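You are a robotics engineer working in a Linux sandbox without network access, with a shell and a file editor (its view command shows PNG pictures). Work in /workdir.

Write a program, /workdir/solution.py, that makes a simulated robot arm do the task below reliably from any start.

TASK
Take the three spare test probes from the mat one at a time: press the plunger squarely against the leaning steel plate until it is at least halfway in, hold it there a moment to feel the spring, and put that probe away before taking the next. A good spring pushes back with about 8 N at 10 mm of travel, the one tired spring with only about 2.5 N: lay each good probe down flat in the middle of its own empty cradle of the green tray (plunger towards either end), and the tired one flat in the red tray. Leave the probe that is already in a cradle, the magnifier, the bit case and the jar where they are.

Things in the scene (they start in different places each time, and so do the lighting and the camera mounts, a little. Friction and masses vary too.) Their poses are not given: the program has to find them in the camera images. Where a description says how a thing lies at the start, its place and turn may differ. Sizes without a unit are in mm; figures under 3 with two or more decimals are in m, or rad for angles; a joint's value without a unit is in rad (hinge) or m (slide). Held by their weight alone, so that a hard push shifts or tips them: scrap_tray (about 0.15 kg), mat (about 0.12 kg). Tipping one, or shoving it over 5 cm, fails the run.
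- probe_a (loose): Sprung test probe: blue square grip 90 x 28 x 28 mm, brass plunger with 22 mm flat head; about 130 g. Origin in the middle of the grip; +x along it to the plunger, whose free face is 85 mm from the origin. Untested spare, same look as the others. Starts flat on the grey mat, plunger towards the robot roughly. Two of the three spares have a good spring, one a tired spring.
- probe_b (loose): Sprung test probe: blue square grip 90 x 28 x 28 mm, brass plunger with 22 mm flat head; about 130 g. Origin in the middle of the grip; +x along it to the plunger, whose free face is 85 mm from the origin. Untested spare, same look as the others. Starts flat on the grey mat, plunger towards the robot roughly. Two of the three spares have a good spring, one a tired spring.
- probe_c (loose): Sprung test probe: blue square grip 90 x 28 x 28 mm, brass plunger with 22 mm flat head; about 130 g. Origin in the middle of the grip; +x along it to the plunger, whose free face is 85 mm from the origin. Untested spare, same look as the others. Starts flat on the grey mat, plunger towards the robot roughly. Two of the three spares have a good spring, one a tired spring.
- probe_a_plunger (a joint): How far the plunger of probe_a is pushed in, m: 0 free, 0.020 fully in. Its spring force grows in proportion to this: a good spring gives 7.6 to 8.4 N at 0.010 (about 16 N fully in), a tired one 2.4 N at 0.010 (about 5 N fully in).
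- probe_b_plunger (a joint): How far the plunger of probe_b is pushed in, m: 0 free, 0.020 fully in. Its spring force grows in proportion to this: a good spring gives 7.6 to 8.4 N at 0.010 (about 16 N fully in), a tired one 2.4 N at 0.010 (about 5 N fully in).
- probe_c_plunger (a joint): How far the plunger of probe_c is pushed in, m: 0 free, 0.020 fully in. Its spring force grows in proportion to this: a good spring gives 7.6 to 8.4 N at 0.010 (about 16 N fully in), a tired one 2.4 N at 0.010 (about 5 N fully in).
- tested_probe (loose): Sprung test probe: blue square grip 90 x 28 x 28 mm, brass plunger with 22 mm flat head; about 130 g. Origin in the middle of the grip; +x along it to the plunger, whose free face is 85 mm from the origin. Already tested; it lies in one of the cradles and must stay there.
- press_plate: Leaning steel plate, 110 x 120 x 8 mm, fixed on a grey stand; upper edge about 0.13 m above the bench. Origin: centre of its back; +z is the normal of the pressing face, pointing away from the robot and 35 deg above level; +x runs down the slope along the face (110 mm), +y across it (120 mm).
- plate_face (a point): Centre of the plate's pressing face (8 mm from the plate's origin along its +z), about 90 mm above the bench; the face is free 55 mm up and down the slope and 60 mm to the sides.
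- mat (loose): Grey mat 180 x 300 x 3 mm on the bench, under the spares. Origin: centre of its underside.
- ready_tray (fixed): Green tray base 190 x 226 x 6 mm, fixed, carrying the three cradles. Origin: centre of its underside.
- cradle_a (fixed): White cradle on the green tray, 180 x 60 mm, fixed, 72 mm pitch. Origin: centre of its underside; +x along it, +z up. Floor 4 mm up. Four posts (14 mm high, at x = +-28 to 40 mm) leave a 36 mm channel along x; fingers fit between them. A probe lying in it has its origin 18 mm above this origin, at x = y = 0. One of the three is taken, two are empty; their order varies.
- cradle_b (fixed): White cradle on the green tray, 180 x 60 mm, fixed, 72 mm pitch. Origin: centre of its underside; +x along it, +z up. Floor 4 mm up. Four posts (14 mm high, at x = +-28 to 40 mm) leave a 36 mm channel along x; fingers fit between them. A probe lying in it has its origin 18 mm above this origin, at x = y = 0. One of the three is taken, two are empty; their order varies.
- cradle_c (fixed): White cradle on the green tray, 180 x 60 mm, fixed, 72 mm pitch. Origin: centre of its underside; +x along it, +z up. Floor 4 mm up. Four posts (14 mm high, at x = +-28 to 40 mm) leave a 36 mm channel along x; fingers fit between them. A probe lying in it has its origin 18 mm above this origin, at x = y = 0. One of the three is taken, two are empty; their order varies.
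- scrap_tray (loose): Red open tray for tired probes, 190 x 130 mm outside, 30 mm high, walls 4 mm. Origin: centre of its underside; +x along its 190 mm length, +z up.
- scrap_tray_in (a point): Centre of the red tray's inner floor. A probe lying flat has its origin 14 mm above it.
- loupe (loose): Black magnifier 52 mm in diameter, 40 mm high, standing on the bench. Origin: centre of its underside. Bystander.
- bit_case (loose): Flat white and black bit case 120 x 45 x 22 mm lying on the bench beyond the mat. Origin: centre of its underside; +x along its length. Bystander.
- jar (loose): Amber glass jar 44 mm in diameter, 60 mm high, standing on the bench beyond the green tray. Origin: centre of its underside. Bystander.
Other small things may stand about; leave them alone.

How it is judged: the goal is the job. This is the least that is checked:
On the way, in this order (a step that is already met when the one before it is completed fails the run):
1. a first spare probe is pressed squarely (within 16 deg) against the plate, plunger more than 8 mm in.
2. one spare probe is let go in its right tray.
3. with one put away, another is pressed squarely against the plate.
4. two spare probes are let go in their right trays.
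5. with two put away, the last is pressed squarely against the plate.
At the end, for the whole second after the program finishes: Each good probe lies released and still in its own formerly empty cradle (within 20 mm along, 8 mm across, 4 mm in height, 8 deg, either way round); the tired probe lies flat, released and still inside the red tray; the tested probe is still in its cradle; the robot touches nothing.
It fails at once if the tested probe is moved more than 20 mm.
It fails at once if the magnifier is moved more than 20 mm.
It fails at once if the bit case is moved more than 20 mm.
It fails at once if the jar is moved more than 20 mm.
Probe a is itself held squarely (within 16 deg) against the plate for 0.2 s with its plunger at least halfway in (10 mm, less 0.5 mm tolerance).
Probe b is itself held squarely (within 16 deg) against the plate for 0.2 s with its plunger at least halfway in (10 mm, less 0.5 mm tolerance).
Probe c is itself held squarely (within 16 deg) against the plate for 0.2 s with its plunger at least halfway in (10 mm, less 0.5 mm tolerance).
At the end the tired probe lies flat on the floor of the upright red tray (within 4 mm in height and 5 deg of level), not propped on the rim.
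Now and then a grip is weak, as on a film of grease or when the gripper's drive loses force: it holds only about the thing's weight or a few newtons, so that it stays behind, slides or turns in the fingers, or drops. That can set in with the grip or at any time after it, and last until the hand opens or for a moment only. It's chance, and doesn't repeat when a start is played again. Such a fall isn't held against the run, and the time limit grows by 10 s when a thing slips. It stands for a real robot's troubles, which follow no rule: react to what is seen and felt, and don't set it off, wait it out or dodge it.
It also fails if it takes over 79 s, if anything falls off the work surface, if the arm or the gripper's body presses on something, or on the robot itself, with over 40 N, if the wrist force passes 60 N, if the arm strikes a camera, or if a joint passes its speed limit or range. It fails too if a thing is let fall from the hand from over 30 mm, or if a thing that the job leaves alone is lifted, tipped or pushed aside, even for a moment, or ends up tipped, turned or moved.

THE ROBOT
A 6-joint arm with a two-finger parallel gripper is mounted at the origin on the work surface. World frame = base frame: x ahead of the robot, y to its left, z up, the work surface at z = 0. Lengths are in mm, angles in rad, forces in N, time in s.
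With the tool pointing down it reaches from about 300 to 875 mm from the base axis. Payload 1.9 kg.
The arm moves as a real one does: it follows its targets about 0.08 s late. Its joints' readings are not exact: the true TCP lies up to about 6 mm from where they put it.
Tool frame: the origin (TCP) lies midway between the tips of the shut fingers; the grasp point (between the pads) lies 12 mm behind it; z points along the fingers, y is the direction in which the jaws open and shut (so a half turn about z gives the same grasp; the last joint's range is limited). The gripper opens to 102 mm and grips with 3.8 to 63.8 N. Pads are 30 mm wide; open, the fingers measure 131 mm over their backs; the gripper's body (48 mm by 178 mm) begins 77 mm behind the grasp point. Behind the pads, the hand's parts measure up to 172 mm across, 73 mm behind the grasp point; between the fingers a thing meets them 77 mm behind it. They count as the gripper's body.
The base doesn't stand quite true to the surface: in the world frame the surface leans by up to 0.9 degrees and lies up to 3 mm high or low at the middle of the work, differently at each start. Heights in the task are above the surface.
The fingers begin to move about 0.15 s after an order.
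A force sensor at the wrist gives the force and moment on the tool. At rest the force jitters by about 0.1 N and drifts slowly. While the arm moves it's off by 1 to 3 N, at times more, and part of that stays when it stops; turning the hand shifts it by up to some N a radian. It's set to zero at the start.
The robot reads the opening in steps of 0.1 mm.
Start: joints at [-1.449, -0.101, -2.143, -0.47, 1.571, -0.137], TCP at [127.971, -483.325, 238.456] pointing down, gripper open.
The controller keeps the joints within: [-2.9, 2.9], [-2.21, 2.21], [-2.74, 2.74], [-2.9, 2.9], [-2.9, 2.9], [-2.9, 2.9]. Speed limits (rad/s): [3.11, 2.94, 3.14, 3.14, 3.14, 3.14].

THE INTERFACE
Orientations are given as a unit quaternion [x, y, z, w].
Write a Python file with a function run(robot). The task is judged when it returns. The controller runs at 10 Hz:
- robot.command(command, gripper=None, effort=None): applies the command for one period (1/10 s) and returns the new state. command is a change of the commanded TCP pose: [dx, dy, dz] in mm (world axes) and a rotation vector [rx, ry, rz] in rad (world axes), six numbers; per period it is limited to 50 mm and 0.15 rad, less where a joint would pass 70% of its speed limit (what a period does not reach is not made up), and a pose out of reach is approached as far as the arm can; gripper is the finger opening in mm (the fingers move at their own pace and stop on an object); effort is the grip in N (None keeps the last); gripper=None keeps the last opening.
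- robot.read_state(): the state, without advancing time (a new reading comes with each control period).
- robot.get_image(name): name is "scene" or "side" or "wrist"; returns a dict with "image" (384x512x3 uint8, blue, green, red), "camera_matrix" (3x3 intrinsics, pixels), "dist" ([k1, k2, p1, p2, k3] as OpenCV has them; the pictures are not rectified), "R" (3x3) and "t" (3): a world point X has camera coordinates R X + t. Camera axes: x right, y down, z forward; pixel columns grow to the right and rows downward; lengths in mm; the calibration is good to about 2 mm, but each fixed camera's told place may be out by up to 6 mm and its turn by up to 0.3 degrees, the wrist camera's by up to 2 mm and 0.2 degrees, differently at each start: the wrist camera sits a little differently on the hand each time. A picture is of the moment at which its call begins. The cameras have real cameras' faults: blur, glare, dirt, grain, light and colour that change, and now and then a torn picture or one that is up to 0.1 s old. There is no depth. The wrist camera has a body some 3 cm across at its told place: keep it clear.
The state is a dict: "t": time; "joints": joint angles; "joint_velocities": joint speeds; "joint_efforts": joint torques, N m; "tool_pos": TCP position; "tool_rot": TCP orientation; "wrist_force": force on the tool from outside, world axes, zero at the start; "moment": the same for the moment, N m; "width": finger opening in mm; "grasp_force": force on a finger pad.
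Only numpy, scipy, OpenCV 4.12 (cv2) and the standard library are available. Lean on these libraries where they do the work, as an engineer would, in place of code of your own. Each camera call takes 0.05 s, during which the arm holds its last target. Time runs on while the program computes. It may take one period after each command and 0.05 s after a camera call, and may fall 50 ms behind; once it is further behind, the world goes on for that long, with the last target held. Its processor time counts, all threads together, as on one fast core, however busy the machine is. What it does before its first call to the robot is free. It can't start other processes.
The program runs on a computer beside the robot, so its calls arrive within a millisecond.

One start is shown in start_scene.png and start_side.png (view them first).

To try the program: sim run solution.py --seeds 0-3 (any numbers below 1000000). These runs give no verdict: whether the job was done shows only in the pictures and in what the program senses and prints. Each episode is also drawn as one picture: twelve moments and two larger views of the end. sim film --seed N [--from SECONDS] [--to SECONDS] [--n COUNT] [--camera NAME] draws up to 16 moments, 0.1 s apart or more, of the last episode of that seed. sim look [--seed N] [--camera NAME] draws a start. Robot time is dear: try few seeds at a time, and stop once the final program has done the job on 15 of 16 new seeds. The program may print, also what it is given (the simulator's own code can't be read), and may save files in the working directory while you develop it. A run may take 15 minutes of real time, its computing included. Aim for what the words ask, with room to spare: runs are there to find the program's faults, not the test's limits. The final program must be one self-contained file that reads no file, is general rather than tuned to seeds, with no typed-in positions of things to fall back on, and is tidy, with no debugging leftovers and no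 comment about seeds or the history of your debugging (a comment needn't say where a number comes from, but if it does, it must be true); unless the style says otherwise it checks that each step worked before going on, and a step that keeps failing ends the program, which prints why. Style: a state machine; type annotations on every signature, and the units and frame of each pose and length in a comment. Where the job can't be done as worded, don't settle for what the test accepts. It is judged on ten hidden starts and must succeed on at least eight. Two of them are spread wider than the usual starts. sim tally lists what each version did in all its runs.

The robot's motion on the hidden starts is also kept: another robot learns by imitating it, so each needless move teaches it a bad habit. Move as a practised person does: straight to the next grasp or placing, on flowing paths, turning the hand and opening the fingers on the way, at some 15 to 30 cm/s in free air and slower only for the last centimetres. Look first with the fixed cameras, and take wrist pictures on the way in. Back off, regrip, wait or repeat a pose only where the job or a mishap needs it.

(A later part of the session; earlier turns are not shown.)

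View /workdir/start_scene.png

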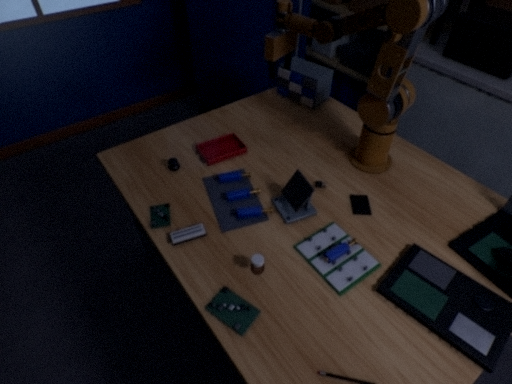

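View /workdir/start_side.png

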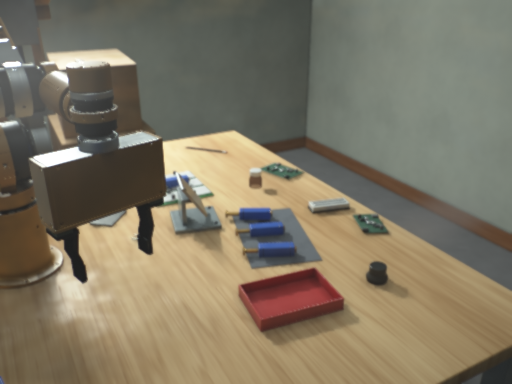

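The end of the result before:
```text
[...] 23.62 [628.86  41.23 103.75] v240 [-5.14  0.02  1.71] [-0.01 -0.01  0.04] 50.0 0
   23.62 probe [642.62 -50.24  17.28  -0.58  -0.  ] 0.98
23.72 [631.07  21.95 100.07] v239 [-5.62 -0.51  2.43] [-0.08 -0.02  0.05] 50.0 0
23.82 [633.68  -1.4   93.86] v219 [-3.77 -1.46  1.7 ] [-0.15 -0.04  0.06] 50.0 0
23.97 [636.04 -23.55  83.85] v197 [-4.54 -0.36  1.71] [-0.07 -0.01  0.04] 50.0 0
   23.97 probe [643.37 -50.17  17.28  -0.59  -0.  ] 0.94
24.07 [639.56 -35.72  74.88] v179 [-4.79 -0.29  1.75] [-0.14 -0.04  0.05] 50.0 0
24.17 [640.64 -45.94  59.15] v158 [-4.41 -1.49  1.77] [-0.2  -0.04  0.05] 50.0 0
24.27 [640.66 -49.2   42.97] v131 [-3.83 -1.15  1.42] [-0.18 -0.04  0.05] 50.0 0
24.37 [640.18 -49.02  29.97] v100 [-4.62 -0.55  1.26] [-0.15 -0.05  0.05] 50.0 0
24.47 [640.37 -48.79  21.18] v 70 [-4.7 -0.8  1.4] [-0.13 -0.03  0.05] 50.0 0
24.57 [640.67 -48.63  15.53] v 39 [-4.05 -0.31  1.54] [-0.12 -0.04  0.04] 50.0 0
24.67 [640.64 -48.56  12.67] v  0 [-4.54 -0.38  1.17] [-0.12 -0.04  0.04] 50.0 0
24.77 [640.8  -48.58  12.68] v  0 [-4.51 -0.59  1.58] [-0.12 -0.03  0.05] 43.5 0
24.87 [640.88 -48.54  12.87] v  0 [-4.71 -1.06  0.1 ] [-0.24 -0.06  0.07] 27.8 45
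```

```bash
cd /workdir; OMP_NUM_THREADS=1 python3 dev/replay.py 0 v | cut -c1-130 | tail -95
```

```text
25.67 [628.14 -49.82  93.24] v203 [-4.48 -0.89  0.87] [-0.13 -0.09  0.03] 27.8 45
25.77 [616.18 -49.73 111.05] v181 [-4.16 -0.47  1.1 ] [-0.08  0.01  0.04] 27.8 45
25.92 [601.54 -49.41 124.69] v169 [-2.6  -1.24 -0.51] [-0.08 -0.08  0.03] 27.8 45
   25.92 HAND [  3.6   -0.66 -12.34  -0.     0.3 ] 0.85 across 0.4 nearer -0.1
26.02 [587.87 -49.82 129.66] v162 [-5.29 -1.53 -1.7 ] [-0.02  0.19  0.02] 27.8 45
26.12 [572.73 -49.25 137.16] v149 [-5.   -2.1  -1.46] [-0.02  0.31  0.02] 27.8 45
26.27 [558.92 -48.23 144.72] v134 [-3.88 -1.63 -2.08] [-0.01  0.23  0.02] 27.8 45
   26.27 HAND [  3.16  -0.64 -12.39  -0.     0.29] 0.83 across 0.5 nearer 0.6
26.37 [548.18 -48.31 148.34] v119 [-5.36 -2.74 -2.42] [ 0.    0.45 -0.  ] 27.8 45
26.47 [536.05 -47.71 151.02] v106 [-5.24 -2.06 -2.58] [0.01 0.51 0.  ] 27.8 45
26.57 [526.01 -47.19 152.95] v 94 [-5.34 -2.51 -2.99] [0.01 0.55 0.  ] 27.8 45
26.67 [516.96 -46.45 153.01] v 86 [-5.52 -1.7  -2.61] [0.   0.58 0.01] 27.8 45
26.77 [509.18 -45.42 150.25] v 70 [-5.8  -2.61 -3.29] [0.   0.62 0.  ] 27.8 45
26.87 [504.02 -44.34 146.6 ] v 40 [-6.32 -2.11 -3.37] [0.02 0.62 0.  ] 27.8 45
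26.97 [501.21 -43.8  144.18] v 25 [-5.69 -2.19 -3.07] [0.01 0.59 0.  ] 27.8 45
   spring -16.4 -5.94 [0.24 0.   0.  ]
27.07 [499.21 -43.59 142.61] v 25 [-5.03 -2.26 -3.2 ] [ 0.01  0.58 -0.  ] 27.8 45
   spring -13.9 -5.47 [0.24 0.   0.23]
27.17 [497.09 -43.34 141.02] v 25 [-5.41 -2.3  -3.04] [0.   0.58 0.  ] 27.8 45
   spring -11.2 -5.68 [0.24 0.   0.02]
27.27 [494.89 -42.99 139.31] v 25 [-5.12 -2.12 -3.08] [ 0.    0.58 -0.  ] 27.8 45
   spring -8.4 -5.50 [0.24 0.   0.15]
27.37 [492.76 -42.59 137.68] v 25 [-5.27 -2.28 -3.31] [ 0.    0.58 -0.  ] 27.8 45
   spring -5.7 -5.73 [ 0.24  0.   -0.06]
27.47 [490.7  -42.18 136.15] v 25 [-5.43 -2.02 -2.76] [ 0.01  0.57 -0.  ] 27.8 45
   spring -3.1 -5.58 [0.24 0.   0.07]
27.57 [488.66 -41.74 134.67] v 25 [-5.35 -2.16 -2.86] [ 0.01  0.57 -0.  ] 27.8 45
   spring -0.5 -5.56 [ 0.24 -1.    0.1 ]
27.67 [486.69 -41.33 133.28] v 25 [-5.27 -2.27 -2.85] [-0.03  0.49 -0.  ] 27.8 45
   spring 1.9 -5.47 [0.24 1.   0.18]
27.77 [484.8  -40.96 131.99] v 25 [-4.56 -2.36 -2.28] [-0.06  0.39 -0.01] 27.8 45
   spring 4.2 -4.55 [0.8  3.   1.05]
27.87 [482.87 -40.55 130.66] v 25 [-4.4  -2.92 -1.89] [-0.09  0.3  -0.01] 27.8 45
   spring 6.6 -4.10 [0.24 0.25 1.54]
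27.97 [480.91 -40.15 129.27] v 25 [-4.04 -3.11 -1.67] [-0.14  0.2  -0.02] 27.8 45
   spring 9.0 -3.66 [0.24 0.5  1.98]
28.07 [478.93 -39.73 127.87] v 25 [-3.23 -3.18 -1.16] [-0.19  0.07 -0.03] 27.8 45
   spring 11.5 -2.70 [0.24 0.25 2.93]
   28.07 HAND [  2.51  -0.72 -12.14   0.     0.26] 0.90 across 0.4 nearer 1.5
28.22 [476.93 -39.26 126.19] v 12 [-2.99 -2.92 -1.13] [-0.19 -0.06 -0.03] 27.8 45
   spring 14.1 -2.54 [0.24 0.5  3.09]
28.32 [476.4  -39.15 125.92] v  0 [-2.64 -3.07 -1.55] [-0.24 -0.14 -0.04] 27.8 45
   spring 14.7 -2.47 [0.24 0.5  3.17]
28.42 [476.3  -39.12 125.84] v  0 [-2.51 -3.09 -1.14] [-0.23 -0.16 -0.03] 27.8 45
   spring 14.9 -2.13 [0.24 0.5  3.51]
28.52 [476.3  -39.12 125.84] v  0 [-2.37 -3.36 -1.25] [-0.23 -0.16 -0.03] 27.8 45
   spring 14.9 -2.04 [0.24 0.5  3.59]
   28.52 HAND [  2.58  -0.72 -11.91   0.     0.26] 0.90 across 0.4 nearer 1.2
28.67 [476.3  -39.12 125.84] v  0 [-2.23 -3.22 -1.56] [-0.23 -0.15 -0.03] 27.8 45
   spring 14.9 -2.12 [0.24 0.5  3.5 ]
28.7 s: 3.5 N at 14.4 mm, a tired spring
28.77 [476.44 -39.14 125.6 ] v 46 [-3.39 -2.94 -1.04] [-0.14 -0.02 -0.03] 27.8 45
28.87 [480.43 -40.04 127.5 ] v107 [-4.73 -2.27 -2.27] [-0.03  0.22 -0.01] 27.8 45
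28.97 [489.72 -42.2  134.07] v155 [-5.47 -1.53 -3.1 ] [0.02 0.64 0.  ] 27.8 45
29.12 [502.73 -45.58 144.94] v114 [-5.43 -1.65 -2.93] [0.05 0.61 0.01] 27.8 45
   29.12 HAND [  2.6   -0.71 -11.95   0.     0.26] 0.90 across 0.5 nearer 1.2
   29.12 scrap [ 367.52 -315.52   -0.96   -0.09    0.  ] 1.00
29.22 [507.49 -51.   147.35] v119 [-4.93 -1.85 -3.31] [0.08 0.53 0.04] 27.8 45
29.32 [508.88 -63.46 149.9 ] v176 [-5.45 -1.66 -1.94] [0.07 0.48 0.03] 27.8 45
29.42 [504.63 -82.01 149.77] v233 [-5.43 -2.03 -1.36] [0.02 0.44 0.02] 27.8 45
29.57 [ 496.18 -107.1   148.81] v250 [-5.46 -0.83 -1.63] [0.11 0.35 0.06] 27.8 45
   29.57 HAND [  2.69  -0.57 -11.72  -0.     0.27] 0.76 across 0.7 nearer 0.6
   29.57 scrap [ 364.73 -319.23   -2.68   -0.09   -0.  ] 0.80
29.67 [ 485.68 -126.45  143.01] v262 [-5.84 -1.74 -3.14] [-0.01  0.38  0.03] 27.8 45
29.77 [ 474.41 -150.27  139.36] v259 [-6.16 -1.8  -1.32] [-0.09  0.33  0.04] 27.8 45
29.87 [ 462.28 -173.01  134.51] v257 [-6.06 -2.36 -2.03] [-0.08  0.27  0.04] 27.8 45
30.02 [ 449.19 -196.78  129.24] v256 [-5.68 -1.01 -1.33] [0.06 0.17 0.04] 27.8 45
   30.02 HAND [  1.35  -0.8  -12.76   0.     0.22] 0.90 across 0.7 nearer 3.6
   30.02 scrap [ 365.2  -317.78   -3.54   -0.09    0.  ] 0.84
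30.12 [ 438.09 -215.38  123.44] v252 [-6.39 -2.42  0.1 ] [-0.05  0.17  0.05] 27.8 45
30.22 [ 426.26 -237.21  116.62] v254 [-6.25 -2.91 -0.51] [-0.1   0.12  0.06] 27.8 45
30.37 [ 412.95 -259.45  106.58] v251 [-6.01 -1.23 -0.64] [0.04 0.04 0.04] 27.8 45
   30.37 HAND [  1.94  -0.84 -10.79  -0.     0.24] 0.92 across 0.9 nearer 1.0
   30.37 scrap [ 366.2  -317.16   -3.62   -0.09   -0.  ] 0.79
30.47 [ 403.98 -276.81   98.9 ] v223 [-5.99 -2.8  -0.01] [-0.11  0.01  0.06] 27.8 45
30.57 [ 394.77 -294.01   87.72] v201 [-6.39 -3.93  0.43] [-0.14 -0.01  0.08] 27.8 45
30.72 [ 385.58 -307.09   72.41] v178 [-7.32 -1.63  0.18] [-0.03 -0.02  0.06] 27.8 45
   30.72 HAND [  2.54  -0.34 -10.91   0.     0.26] 0.84 across 0.9 nearer 0.2
   30.72 scrap [ 366.85 -317.64   -4.56   -0.09   -0.  ] 0.88
30.82 [ 383.49 -315.01   61.8 ] v158 [-6.19 -3.57  1.36] [-0.16 -0.06  0.09] 27.8 45
30.92 [ 381.61 -317.51   45.75] v128 [-6.48 -3.32 -0.33] [-0.13 -0.06  0.08] 27.8 45
31.02 [ 381.28 -317.4    32.58] v 96 [-6.48 -2.54 -0.26] [-0.09 -0.09  0.07] 27.8 45
31.12 [ 381.3  -317.48   23.7 ] v 64 [-6.37 -2.93 -0.36] [-0.1  -0.09  0.08] 27.8 45
31.22 [ 381.65 -317.88   18.48] v 34 [-6.04 -2.68  0.02] [-0.09 -0.09  0.07] 27.8 45
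31.32 [ 381.94 -318.21   16.01] v 14 [-6.06 -2.64 -0.03] [-0.1  -0.09  0.06] 27.8 45
31.42 [ 382.28 -318.56   15.18] v 14 [-6.13 -2.78  0.35] [-0.1  -0.08  0.07] 27.8 45
31.52 [ 382.43 -318.72   14.05] v 14 [-6.39 -2.72  0.52] [-0.1  -0.08  0.07] 27.8 45
31.62 [ 382.39 -318.76   12.47] v 14 [-8.97 -1.03 11.18] [0.4  0.59 0.05] 27.8 45
31.72 [ 383.05 -319.61   12.47] v 21 [-7.51 -1.76  9.65] [0.23 0.45 0.06] 27.8 45
31.82 [ 382.46 -319.03   12.49] v  0 [-6.04 -2.57  1.73] [-0.08  0.01  0.07] 34.3 0
31.92 [ 382.21 -318.78   12.38] v  0 [-6.29 -2.63  1.57] [-0.09 -0.    0.07] 42.9 0
   31.92 probe [ 385.19 -320.31   13.26   -0.08   -0.  ] 0.98
32.07 [ 381.68 -318.15   12.65] v 42 [-6.24 -2.53  1.  ] [-0.09 -0.01  0.08] 43.9 0
32.17 [ 382.37 -318.77   15.86] v 41 [-6.59 -2.43  2.46] [-0.09  0.03  0.07] 44.0 0
32.2 s: all three probes are tested and put away
```

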